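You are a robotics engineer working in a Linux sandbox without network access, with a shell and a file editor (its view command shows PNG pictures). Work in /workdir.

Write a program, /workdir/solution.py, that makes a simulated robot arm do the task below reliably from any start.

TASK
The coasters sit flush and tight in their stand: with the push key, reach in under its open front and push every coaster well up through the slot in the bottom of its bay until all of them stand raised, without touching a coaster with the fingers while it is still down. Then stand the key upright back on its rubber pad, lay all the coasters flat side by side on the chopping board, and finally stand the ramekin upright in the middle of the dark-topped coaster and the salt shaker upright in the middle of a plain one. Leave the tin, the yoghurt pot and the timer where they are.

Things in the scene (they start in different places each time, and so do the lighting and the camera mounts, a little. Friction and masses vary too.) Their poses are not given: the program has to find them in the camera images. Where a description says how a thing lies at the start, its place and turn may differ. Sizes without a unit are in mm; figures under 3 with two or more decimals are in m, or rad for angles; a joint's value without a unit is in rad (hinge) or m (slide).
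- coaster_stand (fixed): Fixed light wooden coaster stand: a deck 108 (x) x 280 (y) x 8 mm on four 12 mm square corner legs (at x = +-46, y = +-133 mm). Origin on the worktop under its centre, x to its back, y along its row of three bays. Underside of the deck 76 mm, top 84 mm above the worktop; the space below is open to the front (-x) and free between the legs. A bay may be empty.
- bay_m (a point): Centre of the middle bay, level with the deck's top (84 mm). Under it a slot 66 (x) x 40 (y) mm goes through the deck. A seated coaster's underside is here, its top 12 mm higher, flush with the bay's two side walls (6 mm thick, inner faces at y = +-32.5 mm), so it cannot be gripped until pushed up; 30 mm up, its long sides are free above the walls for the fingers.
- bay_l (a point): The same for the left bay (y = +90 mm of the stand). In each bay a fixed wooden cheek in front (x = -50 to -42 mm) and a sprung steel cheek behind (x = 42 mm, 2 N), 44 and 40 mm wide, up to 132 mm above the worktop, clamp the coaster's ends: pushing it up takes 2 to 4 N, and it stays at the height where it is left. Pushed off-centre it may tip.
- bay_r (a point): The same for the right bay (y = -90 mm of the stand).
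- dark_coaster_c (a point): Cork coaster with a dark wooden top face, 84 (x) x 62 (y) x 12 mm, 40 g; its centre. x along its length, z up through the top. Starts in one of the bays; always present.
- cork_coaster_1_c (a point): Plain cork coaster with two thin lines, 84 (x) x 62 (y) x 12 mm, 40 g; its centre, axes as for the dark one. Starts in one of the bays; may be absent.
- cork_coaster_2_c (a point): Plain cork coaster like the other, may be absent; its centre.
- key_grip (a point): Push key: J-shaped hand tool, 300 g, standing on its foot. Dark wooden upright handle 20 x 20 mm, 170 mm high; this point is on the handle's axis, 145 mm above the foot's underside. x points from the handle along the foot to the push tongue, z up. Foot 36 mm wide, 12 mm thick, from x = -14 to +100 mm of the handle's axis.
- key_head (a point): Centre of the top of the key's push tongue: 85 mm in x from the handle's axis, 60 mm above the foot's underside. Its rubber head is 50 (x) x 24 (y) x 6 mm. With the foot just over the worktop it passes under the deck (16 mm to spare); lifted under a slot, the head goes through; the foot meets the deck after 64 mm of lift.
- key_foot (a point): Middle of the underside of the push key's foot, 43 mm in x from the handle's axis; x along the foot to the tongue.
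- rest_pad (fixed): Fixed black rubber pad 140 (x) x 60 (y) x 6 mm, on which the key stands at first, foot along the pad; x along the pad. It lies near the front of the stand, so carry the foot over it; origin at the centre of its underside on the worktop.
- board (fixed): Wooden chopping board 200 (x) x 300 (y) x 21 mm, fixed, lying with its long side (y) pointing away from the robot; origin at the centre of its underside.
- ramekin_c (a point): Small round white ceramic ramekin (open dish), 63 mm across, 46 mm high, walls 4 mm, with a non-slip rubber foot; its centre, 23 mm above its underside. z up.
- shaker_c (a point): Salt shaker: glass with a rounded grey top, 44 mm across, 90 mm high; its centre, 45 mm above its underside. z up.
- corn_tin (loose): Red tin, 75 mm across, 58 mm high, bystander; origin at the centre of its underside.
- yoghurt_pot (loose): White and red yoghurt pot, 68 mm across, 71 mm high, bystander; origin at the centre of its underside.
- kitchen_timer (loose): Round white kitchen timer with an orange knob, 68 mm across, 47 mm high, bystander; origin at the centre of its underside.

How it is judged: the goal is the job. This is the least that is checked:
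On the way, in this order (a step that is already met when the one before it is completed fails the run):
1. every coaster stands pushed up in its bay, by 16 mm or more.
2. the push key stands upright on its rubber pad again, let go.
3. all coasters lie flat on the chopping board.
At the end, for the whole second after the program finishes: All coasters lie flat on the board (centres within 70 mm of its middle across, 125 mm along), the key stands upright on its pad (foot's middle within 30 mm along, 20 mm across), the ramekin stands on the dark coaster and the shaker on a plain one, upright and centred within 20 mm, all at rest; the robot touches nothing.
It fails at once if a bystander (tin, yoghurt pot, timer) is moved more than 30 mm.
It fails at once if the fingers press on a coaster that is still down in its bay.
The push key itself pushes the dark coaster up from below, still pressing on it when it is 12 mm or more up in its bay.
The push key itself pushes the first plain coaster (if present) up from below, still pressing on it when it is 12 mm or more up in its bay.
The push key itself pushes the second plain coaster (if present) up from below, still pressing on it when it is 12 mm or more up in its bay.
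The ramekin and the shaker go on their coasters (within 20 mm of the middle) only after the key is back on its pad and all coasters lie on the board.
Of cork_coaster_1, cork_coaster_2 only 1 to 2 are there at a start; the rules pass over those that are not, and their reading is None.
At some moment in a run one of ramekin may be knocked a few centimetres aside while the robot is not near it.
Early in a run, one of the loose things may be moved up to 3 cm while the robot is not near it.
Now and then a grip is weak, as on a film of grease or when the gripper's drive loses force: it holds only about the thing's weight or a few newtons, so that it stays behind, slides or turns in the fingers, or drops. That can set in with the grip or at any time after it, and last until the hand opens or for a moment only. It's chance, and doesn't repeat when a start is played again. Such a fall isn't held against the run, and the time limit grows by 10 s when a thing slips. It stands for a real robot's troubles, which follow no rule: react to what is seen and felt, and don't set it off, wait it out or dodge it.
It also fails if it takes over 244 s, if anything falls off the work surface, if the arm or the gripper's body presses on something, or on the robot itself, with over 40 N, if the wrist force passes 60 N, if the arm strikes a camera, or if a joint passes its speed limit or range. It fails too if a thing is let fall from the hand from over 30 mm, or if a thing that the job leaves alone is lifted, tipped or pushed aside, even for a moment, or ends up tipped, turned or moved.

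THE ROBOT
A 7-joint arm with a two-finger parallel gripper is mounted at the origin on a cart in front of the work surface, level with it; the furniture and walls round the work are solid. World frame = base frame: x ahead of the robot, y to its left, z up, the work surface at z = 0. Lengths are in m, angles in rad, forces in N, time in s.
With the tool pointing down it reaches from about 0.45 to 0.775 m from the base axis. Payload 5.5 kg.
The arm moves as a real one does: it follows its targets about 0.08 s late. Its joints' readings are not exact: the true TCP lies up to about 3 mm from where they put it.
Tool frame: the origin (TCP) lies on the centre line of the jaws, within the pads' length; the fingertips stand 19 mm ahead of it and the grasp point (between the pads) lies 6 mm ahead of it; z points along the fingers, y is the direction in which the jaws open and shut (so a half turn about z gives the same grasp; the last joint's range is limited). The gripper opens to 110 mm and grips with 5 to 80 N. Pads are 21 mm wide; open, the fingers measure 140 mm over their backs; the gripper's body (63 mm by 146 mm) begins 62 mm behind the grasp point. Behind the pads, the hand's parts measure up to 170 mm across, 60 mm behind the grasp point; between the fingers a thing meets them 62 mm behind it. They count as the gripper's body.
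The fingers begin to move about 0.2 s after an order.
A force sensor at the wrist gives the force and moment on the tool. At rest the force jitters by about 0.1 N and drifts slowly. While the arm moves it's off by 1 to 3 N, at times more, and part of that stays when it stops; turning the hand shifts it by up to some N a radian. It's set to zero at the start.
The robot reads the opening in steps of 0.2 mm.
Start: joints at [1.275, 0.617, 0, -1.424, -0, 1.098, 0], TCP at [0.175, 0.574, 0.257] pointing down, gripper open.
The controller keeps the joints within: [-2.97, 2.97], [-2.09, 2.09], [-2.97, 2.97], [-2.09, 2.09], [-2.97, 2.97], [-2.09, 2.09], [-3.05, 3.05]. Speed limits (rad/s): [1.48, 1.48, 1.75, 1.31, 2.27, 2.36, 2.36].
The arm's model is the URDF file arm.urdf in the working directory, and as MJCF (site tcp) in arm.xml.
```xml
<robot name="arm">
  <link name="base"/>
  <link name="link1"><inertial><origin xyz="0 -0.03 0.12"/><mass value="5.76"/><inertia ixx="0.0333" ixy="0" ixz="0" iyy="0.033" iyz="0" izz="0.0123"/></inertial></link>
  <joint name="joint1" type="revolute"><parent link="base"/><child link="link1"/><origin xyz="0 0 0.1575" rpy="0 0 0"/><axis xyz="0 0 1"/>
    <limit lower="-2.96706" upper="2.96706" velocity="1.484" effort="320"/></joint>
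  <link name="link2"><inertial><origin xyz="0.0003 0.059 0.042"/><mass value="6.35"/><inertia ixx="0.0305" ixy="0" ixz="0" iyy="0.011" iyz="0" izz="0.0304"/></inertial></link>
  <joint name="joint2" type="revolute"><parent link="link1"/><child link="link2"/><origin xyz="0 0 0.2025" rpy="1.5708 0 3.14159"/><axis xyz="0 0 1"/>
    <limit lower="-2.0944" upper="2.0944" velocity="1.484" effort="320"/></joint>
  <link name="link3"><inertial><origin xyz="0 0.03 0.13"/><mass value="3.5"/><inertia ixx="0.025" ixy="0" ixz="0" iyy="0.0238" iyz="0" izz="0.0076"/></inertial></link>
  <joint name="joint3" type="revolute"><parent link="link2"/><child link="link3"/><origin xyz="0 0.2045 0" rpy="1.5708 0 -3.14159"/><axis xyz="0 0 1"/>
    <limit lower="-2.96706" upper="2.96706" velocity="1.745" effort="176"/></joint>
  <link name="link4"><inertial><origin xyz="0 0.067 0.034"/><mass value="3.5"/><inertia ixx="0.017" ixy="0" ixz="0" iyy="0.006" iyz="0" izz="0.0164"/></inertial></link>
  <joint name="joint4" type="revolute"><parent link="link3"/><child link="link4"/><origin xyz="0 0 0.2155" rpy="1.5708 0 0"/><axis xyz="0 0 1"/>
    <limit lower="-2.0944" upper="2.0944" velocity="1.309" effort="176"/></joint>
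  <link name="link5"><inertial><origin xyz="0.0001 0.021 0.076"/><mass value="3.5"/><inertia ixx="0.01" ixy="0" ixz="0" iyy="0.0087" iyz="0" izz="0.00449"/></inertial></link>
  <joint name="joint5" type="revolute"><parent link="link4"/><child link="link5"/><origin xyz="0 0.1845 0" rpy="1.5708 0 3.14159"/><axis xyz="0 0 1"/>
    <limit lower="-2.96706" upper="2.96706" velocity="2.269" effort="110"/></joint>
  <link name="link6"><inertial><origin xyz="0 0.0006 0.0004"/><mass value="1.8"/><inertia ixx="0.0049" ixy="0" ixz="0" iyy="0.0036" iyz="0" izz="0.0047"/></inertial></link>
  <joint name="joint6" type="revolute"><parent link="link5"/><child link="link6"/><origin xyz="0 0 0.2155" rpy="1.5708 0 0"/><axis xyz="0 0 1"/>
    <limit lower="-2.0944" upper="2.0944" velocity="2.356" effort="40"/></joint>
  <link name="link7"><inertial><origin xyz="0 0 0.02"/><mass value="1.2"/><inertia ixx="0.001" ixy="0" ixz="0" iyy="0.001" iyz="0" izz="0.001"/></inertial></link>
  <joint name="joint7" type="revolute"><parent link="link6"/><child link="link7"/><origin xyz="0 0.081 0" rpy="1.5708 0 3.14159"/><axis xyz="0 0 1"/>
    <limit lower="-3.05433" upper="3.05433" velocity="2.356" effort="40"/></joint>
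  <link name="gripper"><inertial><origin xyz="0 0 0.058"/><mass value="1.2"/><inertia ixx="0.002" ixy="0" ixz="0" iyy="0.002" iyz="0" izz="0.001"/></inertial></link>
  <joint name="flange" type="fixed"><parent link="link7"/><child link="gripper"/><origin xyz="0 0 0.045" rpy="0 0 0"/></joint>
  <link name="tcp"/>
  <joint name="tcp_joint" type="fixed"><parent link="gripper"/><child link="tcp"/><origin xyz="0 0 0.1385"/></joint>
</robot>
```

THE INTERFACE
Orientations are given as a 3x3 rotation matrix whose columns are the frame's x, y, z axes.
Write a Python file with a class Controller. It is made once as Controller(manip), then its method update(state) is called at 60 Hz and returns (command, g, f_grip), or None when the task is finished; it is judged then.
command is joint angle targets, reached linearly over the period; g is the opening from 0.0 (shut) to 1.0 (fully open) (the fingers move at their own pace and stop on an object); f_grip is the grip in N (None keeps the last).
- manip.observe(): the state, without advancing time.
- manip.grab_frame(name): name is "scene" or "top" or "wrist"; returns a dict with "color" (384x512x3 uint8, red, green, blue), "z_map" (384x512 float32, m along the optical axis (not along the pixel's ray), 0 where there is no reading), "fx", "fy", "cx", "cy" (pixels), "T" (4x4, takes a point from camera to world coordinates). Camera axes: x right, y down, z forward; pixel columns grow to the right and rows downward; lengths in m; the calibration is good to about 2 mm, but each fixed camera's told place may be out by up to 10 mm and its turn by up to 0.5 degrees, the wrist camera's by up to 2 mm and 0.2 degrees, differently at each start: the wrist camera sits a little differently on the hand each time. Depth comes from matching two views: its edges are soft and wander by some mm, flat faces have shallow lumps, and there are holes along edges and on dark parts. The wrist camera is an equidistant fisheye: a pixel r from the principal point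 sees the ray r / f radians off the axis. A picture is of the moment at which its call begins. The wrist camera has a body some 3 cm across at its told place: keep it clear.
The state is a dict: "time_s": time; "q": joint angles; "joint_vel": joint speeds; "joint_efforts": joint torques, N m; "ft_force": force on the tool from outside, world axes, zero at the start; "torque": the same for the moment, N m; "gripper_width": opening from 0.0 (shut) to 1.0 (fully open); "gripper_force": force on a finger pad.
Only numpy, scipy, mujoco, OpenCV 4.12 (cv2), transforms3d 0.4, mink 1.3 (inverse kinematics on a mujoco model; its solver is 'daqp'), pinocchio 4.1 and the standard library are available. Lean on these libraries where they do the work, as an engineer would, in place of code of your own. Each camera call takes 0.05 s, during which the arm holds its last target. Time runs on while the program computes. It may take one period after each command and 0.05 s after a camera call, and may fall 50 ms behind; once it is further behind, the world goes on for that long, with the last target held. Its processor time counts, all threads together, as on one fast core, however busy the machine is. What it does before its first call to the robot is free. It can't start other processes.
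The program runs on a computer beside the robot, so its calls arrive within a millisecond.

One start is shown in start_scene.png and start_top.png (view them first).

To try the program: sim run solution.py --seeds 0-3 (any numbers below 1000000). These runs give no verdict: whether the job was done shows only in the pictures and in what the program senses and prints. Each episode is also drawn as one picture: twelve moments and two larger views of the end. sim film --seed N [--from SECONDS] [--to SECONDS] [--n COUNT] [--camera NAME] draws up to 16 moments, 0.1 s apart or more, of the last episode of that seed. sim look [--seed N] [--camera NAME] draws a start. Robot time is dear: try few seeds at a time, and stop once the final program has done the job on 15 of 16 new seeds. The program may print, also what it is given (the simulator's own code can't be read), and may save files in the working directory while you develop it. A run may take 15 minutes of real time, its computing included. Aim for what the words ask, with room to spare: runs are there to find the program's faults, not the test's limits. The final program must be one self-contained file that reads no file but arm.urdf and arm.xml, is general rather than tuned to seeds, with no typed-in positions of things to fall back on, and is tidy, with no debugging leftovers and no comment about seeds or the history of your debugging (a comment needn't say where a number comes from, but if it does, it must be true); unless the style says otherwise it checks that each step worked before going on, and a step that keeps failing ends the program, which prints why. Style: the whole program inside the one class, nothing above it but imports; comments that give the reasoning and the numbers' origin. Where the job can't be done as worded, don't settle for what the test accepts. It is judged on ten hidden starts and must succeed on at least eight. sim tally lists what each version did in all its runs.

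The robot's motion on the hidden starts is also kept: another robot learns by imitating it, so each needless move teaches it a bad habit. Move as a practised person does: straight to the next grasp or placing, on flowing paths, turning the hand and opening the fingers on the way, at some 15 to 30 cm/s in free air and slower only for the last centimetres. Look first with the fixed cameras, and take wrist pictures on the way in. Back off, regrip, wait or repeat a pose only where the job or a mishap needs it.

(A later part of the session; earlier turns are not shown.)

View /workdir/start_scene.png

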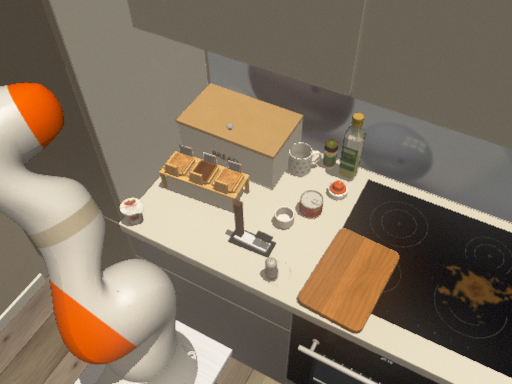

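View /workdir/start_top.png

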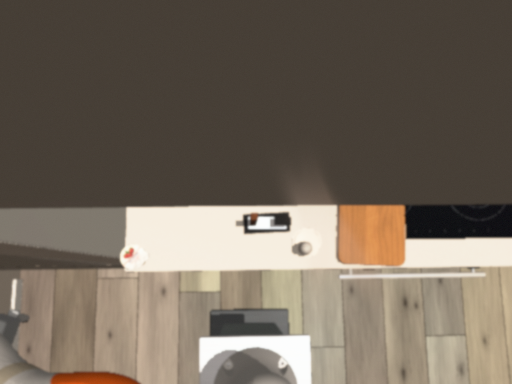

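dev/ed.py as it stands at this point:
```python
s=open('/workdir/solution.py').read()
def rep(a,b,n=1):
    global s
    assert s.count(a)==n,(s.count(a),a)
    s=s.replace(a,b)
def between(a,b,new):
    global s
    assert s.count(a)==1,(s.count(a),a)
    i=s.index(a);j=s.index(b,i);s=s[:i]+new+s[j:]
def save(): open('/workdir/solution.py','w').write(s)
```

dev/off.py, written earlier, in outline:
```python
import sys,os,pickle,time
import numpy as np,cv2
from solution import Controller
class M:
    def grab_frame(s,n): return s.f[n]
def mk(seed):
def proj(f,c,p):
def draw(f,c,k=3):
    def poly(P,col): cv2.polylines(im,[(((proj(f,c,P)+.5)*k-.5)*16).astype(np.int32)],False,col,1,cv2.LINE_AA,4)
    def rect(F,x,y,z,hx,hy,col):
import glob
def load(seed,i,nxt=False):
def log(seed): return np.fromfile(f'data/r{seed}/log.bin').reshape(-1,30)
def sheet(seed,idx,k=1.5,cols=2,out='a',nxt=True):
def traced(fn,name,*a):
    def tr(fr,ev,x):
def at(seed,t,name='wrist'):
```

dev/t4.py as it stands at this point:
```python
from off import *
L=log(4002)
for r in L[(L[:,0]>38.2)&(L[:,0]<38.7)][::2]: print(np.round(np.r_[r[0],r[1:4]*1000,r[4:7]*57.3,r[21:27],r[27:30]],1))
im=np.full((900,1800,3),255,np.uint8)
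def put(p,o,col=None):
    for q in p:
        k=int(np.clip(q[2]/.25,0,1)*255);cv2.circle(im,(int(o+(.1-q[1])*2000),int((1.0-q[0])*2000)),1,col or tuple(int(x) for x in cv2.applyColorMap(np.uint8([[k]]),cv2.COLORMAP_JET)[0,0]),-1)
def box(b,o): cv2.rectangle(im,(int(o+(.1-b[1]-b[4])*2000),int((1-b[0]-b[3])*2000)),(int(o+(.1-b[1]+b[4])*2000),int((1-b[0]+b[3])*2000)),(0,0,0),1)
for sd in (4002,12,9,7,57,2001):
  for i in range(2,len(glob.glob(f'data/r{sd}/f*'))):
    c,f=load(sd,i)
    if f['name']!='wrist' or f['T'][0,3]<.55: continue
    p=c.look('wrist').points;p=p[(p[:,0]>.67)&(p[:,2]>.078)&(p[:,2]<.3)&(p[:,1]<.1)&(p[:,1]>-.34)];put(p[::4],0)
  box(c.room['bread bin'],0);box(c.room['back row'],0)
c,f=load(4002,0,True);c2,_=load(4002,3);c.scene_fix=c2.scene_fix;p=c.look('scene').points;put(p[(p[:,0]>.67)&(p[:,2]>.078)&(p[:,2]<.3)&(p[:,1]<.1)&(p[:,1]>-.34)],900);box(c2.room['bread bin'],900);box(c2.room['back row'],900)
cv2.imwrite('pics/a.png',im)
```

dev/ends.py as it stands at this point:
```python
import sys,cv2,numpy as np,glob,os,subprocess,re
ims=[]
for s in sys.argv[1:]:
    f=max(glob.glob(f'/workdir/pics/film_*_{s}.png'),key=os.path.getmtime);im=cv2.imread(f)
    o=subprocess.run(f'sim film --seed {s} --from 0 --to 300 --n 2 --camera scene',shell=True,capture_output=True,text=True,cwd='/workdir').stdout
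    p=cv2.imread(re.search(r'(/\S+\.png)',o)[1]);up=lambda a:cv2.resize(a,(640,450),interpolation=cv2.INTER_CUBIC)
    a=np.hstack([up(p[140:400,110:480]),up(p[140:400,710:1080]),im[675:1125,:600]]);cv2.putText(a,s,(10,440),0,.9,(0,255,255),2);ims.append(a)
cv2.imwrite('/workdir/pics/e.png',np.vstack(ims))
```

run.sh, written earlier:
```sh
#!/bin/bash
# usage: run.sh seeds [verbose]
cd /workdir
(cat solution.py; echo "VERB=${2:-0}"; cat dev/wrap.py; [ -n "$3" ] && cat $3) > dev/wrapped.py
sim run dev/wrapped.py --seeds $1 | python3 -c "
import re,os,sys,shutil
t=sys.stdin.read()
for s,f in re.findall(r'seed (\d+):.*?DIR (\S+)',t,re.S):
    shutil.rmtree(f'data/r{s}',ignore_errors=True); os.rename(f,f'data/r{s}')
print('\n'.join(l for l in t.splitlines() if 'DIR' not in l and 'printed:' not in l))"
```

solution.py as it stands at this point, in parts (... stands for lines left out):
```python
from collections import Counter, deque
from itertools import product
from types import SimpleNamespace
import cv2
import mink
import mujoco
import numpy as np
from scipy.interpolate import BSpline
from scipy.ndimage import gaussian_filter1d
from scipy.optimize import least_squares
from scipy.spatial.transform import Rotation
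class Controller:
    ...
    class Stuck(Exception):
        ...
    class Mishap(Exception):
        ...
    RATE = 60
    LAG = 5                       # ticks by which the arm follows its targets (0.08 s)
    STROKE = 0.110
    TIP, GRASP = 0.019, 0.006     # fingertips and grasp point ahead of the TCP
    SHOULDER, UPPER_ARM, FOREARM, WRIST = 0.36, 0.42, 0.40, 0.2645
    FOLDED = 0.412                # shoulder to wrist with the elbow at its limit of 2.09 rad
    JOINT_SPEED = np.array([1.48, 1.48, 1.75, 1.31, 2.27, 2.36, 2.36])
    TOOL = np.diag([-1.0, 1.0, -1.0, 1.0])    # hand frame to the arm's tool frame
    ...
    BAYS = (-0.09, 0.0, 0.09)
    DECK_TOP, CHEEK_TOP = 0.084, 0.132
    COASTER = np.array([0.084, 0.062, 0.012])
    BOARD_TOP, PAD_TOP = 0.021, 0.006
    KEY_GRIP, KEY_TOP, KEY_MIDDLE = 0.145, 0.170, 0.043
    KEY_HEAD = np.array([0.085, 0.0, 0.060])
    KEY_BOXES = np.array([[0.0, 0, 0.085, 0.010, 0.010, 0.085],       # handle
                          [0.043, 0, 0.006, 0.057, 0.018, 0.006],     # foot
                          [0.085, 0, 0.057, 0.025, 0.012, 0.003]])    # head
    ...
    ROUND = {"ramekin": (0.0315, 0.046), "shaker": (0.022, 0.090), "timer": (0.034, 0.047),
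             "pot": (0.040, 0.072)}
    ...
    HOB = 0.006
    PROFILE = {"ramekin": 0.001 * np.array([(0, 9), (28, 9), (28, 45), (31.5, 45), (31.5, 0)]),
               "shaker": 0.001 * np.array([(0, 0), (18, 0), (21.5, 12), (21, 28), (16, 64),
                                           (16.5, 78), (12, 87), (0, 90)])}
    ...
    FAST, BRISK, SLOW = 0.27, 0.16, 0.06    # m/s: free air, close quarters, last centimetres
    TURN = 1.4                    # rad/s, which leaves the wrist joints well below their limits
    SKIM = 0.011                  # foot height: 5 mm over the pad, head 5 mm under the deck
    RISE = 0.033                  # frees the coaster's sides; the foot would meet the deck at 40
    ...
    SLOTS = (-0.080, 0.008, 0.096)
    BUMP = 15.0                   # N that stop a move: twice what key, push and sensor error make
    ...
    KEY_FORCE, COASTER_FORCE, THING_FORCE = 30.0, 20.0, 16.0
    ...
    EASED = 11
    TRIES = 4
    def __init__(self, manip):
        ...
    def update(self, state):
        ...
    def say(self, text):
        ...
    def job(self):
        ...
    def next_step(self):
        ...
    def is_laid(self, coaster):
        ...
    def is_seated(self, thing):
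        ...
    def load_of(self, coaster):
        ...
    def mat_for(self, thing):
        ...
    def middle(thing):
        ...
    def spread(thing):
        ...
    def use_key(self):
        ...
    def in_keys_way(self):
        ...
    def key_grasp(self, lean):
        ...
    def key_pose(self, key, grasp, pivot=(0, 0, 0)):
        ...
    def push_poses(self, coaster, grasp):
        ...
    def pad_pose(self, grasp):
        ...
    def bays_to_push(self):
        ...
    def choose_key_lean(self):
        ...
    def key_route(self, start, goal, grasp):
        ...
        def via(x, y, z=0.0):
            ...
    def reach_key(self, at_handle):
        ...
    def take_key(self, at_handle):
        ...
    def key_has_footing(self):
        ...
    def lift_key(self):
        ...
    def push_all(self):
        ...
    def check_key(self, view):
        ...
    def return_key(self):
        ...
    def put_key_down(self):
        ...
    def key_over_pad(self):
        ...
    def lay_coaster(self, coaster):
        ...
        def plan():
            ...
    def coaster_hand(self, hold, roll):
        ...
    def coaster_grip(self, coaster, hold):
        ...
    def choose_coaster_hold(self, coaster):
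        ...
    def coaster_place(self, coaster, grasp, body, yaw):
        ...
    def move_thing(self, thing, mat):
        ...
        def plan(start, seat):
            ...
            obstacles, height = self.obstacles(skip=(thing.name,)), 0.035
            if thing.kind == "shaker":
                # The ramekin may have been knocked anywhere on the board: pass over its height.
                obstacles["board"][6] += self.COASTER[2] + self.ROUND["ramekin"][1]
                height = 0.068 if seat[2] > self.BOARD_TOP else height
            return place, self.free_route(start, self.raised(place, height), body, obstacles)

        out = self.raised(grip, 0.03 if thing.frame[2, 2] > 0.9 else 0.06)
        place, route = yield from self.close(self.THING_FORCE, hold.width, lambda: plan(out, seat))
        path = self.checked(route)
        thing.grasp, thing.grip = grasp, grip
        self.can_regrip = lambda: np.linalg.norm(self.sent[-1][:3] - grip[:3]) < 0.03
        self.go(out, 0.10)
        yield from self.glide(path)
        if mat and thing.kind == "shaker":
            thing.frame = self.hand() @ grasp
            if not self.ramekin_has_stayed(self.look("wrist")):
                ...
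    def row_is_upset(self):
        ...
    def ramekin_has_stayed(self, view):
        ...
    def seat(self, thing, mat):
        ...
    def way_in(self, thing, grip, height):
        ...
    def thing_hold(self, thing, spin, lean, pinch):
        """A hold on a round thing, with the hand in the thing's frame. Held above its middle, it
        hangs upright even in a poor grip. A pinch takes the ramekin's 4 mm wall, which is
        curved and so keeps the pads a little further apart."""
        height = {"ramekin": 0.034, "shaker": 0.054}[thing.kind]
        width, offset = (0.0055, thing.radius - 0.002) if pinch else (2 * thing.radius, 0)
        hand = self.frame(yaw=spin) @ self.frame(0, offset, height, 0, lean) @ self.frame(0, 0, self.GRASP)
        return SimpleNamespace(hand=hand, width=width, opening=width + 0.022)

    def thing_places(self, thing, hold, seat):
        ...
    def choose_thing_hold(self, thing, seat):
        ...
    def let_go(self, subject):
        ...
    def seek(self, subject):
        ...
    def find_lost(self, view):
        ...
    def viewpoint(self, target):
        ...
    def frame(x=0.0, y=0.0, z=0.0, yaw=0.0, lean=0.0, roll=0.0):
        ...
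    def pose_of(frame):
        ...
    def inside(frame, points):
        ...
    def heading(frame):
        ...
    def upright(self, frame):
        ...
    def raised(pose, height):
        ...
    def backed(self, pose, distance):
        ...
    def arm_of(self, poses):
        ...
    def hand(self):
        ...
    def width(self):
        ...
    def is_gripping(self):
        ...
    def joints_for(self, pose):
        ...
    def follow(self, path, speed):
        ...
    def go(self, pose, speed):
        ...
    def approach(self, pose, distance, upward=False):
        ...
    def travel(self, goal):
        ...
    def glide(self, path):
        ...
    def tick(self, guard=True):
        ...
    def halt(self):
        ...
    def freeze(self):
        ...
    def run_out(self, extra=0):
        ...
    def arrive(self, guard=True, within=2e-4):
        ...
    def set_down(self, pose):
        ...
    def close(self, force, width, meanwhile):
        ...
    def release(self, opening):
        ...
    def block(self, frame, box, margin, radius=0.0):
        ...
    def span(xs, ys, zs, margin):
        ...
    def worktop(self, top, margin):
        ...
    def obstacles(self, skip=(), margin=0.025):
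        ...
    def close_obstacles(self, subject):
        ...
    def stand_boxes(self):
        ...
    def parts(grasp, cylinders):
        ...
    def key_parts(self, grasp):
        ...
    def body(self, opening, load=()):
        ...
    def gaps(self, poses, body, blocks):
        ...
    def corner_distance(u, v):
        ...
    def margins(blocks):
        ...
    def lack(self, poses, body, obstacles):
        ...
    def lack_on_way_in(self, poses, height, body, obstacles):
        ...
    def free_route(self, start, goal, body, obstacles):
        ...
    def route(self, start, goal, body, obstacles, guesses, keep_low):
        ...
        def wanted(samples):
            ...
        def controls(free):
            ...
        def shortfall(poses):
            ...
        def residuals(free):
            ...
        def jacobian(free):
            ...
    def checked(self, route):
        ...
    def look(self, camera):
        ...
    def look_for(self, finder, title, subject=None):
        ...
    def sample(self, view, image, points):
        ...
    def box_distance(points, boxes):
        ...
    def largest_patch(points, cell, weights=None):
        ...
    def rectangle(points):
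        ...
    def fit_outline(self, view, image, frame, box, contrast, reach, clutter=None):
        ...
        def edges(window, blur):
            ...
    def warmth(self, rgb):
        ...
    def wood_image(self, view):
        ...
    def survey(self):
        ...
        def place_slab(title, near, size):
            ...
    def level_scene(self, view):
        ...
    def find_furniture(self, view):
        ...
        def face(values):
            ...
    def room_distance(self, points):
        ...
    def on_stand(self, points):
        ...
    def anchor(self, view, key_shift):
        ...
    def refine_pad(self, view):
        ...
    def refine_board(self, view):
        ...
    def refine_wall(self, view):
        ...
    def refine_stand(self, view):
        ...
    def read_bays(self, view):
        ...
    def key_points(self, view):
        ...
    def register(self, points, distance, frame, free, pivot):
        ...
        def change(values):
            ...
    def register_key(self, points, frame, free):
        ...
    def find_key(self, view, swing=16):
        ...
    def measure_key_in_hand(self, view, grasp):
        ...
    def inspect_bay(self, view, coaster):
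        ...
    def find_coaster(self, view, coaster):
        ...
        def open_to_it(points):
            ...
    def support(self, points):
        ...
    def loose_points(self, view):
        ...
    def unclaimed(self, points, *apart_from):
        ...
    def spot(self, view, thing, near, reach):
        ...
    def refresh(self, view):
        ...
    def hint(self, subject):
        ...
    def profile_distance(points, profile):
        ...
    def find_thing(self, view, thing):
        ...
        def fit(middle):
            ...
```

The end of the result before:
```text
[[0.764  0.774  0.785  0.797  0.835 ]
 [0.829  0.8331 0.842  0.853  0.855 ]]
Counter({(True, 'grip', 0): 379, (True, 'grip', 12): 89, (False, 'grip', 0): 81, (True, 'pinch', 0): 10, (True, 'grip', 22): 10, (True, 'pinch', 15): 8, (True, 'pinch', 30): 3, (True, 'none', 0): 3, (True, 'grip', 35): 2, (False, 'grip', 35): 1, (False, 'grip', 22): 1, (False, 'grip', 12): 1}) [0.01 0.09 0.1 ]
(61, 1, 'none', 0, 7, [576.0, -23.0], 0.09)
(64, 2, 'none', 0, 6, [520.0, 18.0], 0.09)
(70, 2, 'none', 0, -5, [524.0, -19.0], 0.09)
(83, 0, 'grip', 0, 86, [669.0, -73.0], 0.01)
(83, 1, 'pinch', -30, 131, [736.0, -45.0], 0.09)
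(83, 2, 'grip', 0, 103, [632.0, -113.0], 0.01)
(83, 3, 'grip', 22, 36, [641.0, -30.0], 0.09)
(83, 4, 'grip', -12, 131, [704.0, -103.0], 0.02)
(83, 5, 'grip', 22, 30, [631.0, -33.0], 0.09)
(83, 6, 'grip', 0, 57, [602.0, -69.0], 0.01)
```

```bash
cd /workdir && cat > dev/e1.py <<'E'
from ed import *
rep('''        out = self.raised(grip, 0.03 if thing.frame[2, 2] > 0.9 else 0.06)
''','''        out = self.raised(grip, 0.03 if thing.frame[2, 2] > 0.9 else 0.06)
        if self.lack(out[None], np.array(self.parts(grasp, rings)), {"deck": self.obstacles()["deck"]})[0] > 0:
            out = self.raised(grip, 0.01)    # it reaches under the stand, and has to come out low
''')
save()
E
cd dev && python3 e1.py; python3 dry.py "range(84)" | grep -v "done'\] js 0.[0-7]. err 0.0 {}"; cd ..; dev/run.sh 4002 1 | tail -16; cd dev; cat > t4.py <<'E'
from off import *
L=log(4002)
for r in L[(L[:,0]>38.4)&(L[:,0]<44.5)][::12]: print(np.round(np.r_[r[0],r[1:4]*1000,r[4:7]*57.3,r[21:24],r[27:30]],1))
E
python3 t4.py; cd ..; sim film --seed 4002 --from 38 --to 45.5 --n 16 --camera wrist
```

```text
64 None handle/foot [137. 102.] ['8.2 s  ramekin stands aside', '44.2 s  done'] js 0.85 err 3.0 {'hand/wrist': (7, 4.5)}
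80 None handle/foot [14.  7.] ['50.3 s  done'] js 0.80 err 0.0 {'key/pot 1': (-1, 11.2)}
81 None handle/foot [5. 6.] ['40.9 s  done'] js 0.72 err 0.0 {'key/pot 2': (-9, 11.0)}
      31.3 s     coaster True [570.3 211.8 123.4  -0.    0.2  -0. ]
      36.6 s     coaster True [ 600.5 -358.1   28.7  -83.8    0.     0. ]
      36.6 s  plain coaster of the left bay lies on the board
      39.4 s     ramekin True [736.3 -51.9   1.3   0.    0.    0. ]
      44.2 s     ramekin True [ 511.2 -369.6   34.1    0.     0.     0. ]
      44.2 s     coaster True [ 515.7 -372.3   28.1  -83.8    0.     0. ]
      44.2 s  ramekin stands on the dark coaster of the right bay
      45.5 s     shaker True [ 530.4 -131.3    1.2    0.    -1.3    3.4]
      48.6 s     ramekin True [ 514.5 -366.8   34.7    0.     0.     0. ]
      50.5 s     shaker True [ 600.9 -360.4   34.7    0.     0.     0. ]
      50.5 s     ramekin True [ 512.4 -369.5   34.6    0.     0.     0. ]
      50.5 s     coaster True [ 603.3 -361.7   28.4  -83.8    0.     0. ]
      50.5 s  shaker stands on the plain coaster of the left bay
      50.7 s  done
seed 4002 drawn, picture: /workdir/pics/film_137_4002.png
1 run
[  38.4  663.6 -167.2  133.4   21.5  -18.2    0.    -0.8   -0.5    1.4   27.5    0.    27.5]
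[  38.6  671.2 -143.8  132.5   34.5  -20.4    0.    -0.4   -0.7   -0.2   27.5    0.    27.5]
[  38.8  679.7 -118.   129.9   48.8  -22.9    0.     0.    -0.6    0.8   27.5    0.    27.5]
[ 39.  688.6 -90.9 124.6  63.8 -25.5   0.    0.8   0.4   1.3  27.5   0.   27.5]
[ 39.2 697.5 -63.8 116.5  78.9 -28.1   0.   -1.2   0.    0.7  27.5   0.   27.5]
[ 39.4 703.4 -45.7 106.6  88.9 -29.8   0.    1.4   1.2   0.2  27.5   0.   27.5]
[ 39.7 704.9 -47.2  95.   90.  -30.    0.   -0.1   0.7   1.2  27.5   0.   27.5]
[ 39.9 706.7 -54.3  73.5  90.  -30.    0.    0.   -0.8   1.4  27.5   0.   27.5]
[ 40.1 706.8 -54.9  53.2  90.  -30.    0.    0.2  -0.4   0.4  27.5   0.   27.5]
[ 40.3 706.8 -54.9  42.5  90.  -30.    0.   -0.4  -0.5   0.3  27.5   0.   27.5]
[ 40.5 706.8 -54.9  40.5  90.  -30.    0.    0.1  -0.1  -0.   27.5   0.    0. ]
[ 40.7 706.8 -54.9  40.5  90.  -30.    0.    1.2   0.3   1.4   7.8  14.1   0. ]
[ 40.9 706.8 -54.9  43.8  90.  -30.    0.   -0.3   0.2  -2.2   7.8  14.5   0. ]
[ 41.1 706.4 -55.3  59.5  90.  -30.    0.   -0.    0.4  -2.    7.8  14.5   0. ]
[ 41.3 691.  -70.   80.1  91.  -30.    0.    1.1   2.3  -1.    7.8  14.5   0. ]
[  41.5  657.5 -104.4   99.7   92.8  -30.     0.    -0.2    1.1   -1.1    7.8   14.5    0. ]
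[  41.7  624.6 -144.3  113.    93.7  -30.     0.     0.4    1.    -0.2    7.8   14.5    0. ]
[  41.9  594.5 -187.7  120.9   93.7  -30.     0.     0.1    1.2   -0.6    7.8   14.5    0. ]
[  42.1  566.  -232.9  125.    93.1  -30.     0.    -0.2   -0.5   -0.9    7.8   14.5    0. ]
[  42.3  538.5 -278.8  125.4   92.1  -30.     0.    -0.1   -1.2   -0.9    7.8   14.5    0. ]
[  42.5  511.8 -323.9  120.4   91.1  -30.     0.    -0.1   -1.4   -1.2    7.8   14.5    0. ]
[  42.7  491.  -359.4  111.8   90.3  -30.     0.    -0.3   -0.7   -2.     7.8   14.5    0. ]
[  42.9  484.4 -370.7  102.6   90.   -30.     0.    -0.4   -1.4   -1.6    7.8   14.5    0. ]
[  43.1  484.3 -370.9   90.5   90.   -30.     0.    -0.2   -0.2   -0.7    7.8   14.5    0. ]
[  43.3  484.3 -370.9   79.2   90.   -30.     0.     0.1    0.4   -2.     7.8   14.5    0. ]
[  43.5  484.3 -370.9   75.3   90.   -30.     0.    -0.1    0.5   -1.1    7.8   14.5   25.8]
[  43.7  484.3 -370.9   75.2   90.   -30.     0.    -0.4    0.1   -0.8    7.8   14.5   25.8]
[  43.9  484.3 -370.9   79.5   90.   -30.     0.    -0.1   -0.5   -0.4   25.5    0.    25.8]
[  44.1  484.3 -370.9  104.4   90.   -30.     0.    -0.3    0.8   -0.2   25.9    0.    25.8]
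[  44.3  484.3 -370.8  127.8   90.   -30.     0.     0.7    0.4    3.7   25.9    0.    66. ]
picture: /workdir/pics/part_19_4002.png
```

View /workdir/pics/part_19_4002.png

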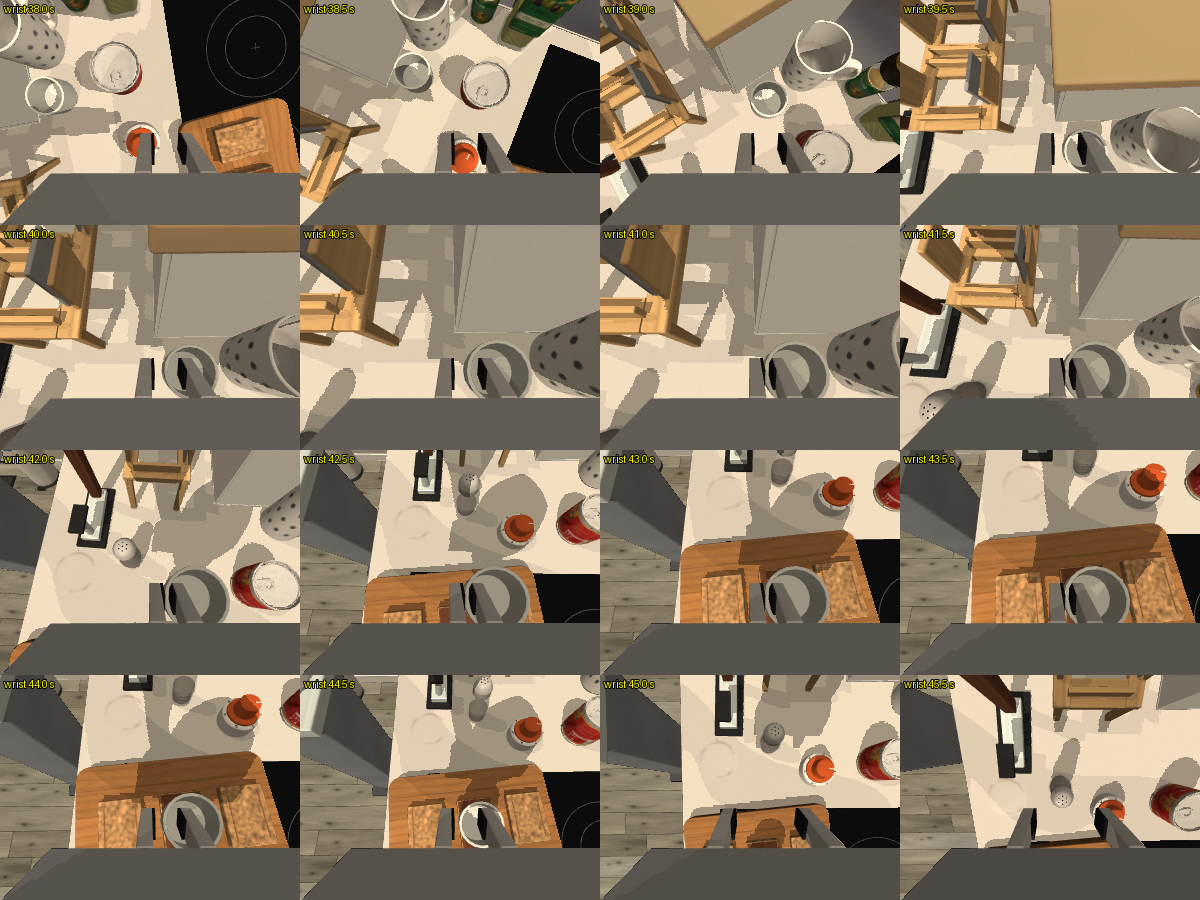

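```bash
cd /workdir && sed -i 's/width, offset = (0.0055, thing.radius - 0.002)/width, offset = (0.007, thing.radius - 0.002)/' solution.py && awk 'length>120{print FILENAME":"FNR": "length}' solution.py; md5sum solution.py; sim run solution.py --seeds 5000-5003; python3 dev/ends.py 5000 5001 5002 5003
```

View /workdir/pics/e.png

```text
6d4759c93e076f9e169c49feb3a28a65  solution.py
seed 5000: ran (61.57 s, 0.92 s of it while the program computed)
  peaks (forces smoothed over 0.04 s; joint_speed as a share of its limit): {'wrist_N': 35.24, 'joint_speed': 0.76}
  printed:
       9.1 s  plain coaster of the right bay is up by 32 mm
      11.4 s  plain coaster of the middle bay is up by 32 mm
      13.7 s  dark coaster of the left bay is up by 32 mm
      16.9 s  key: the hand met something (35 N)
      21.4 s  key: it does not stand well on its pad
      23.0 s  the ramekin has moved by 36 mm
      25.0 s  key is back on its pad
      31.8 s  plain coaster of the right bay lies on the board
      39.7 s  plain coaster of the middle bay lies on the board
      48.2 s  dark coaster of the left bay lies on the board
      53.8 s  ramekin stands on the dark coaster of the left bay
      60.1 s  shaker stands on the plain coaster of the right bay
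      60.3 s  done
seed 5001: ran (41.81 s, 0.33 s of it while the program computed)
  peaks (forces smoothed over 0.04 s; joint_speed as a share of its limit): {'wrist_N': 31.28, 'joint_speed': 0.77}
  printed:
       6.9 s  dark coaster of the right bay is up by 32 mm
       9.2 s  plain coaster of the middle bay is up by 31 mm
      12.3 s  key is back on its pad
      18.5 s  dark coaster of the right bay lies on the board
      26.0 s  plain coaster of the middle bay lies on the board
      28.7 s  set the ramekin: the grip has weakened to 7 N
      34.6 s  ramekin stands on the dark coaster of the right bay
      40.3 s  shaker stands on the plain coaster of the middle bay
      40.5 s  done
seed 5002: ran (39.48 s, 0.31 s of it while the program computed)
  peaks (forces smoothed over 0.04 s; joint_speed as a share of its limit): {'wrist_N': 4.77, 'joint_speed': 0.69}
  printed:
       6.5 s  plain coaster of the middle bay is up by 31 mm
       8.8 s  dark coaster of the right bay is up by 32 mm
      11.9 s  key is back on its pad
      18.2 s  dark coaster of the right bay lies on the board
      26.0 s  plain coaster of the middle bay lies on the board
      31.5 s  ramekin stands on the dark coaster of the right bay
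      38.0 s  shaker stands on the plain coaster of the middle bay
      38.2 s  done
seed 5003: ran (44.09 s, 0.69 s of it while the program computed)
  peaks (forces smoothed over 0.04 s; joint_speed as a share of its limit): {'wrist_N': 5.32, 'joint_speed': 0.64}
  printed:
       7.5 s  key: it has slipped by 9 mm
      10.9 s  dark coaster of the right bay is up by 32 mm
      13.2 s  plain coaster of the middle bay is up by 31 mm
      17.3 s  key is back on its pad
      19.7 s  the ramekin has moved by 61 mm
      23.7 s  dark coaster of the right bay lies on the board
      31.0 s  plain coaster of the middle bay lies on the board
      36.7 s  ramekin stands on the dark coaster of the right bay
      42.6 s  shaker stands on the plain coaster of the middle bay
      42.8 s  done
seed 5000 drawn, picture: /workdir/pics/film_141_5000.png
seed 5001 drawn, picture: /workdir/pics/film_141_5001.png
seed 5002 drawn, picture: /workdir/pics/film_141_5002.png
seed 5003 drawn, picture: /workdir/pics/film_141_5003.png
4 run
```

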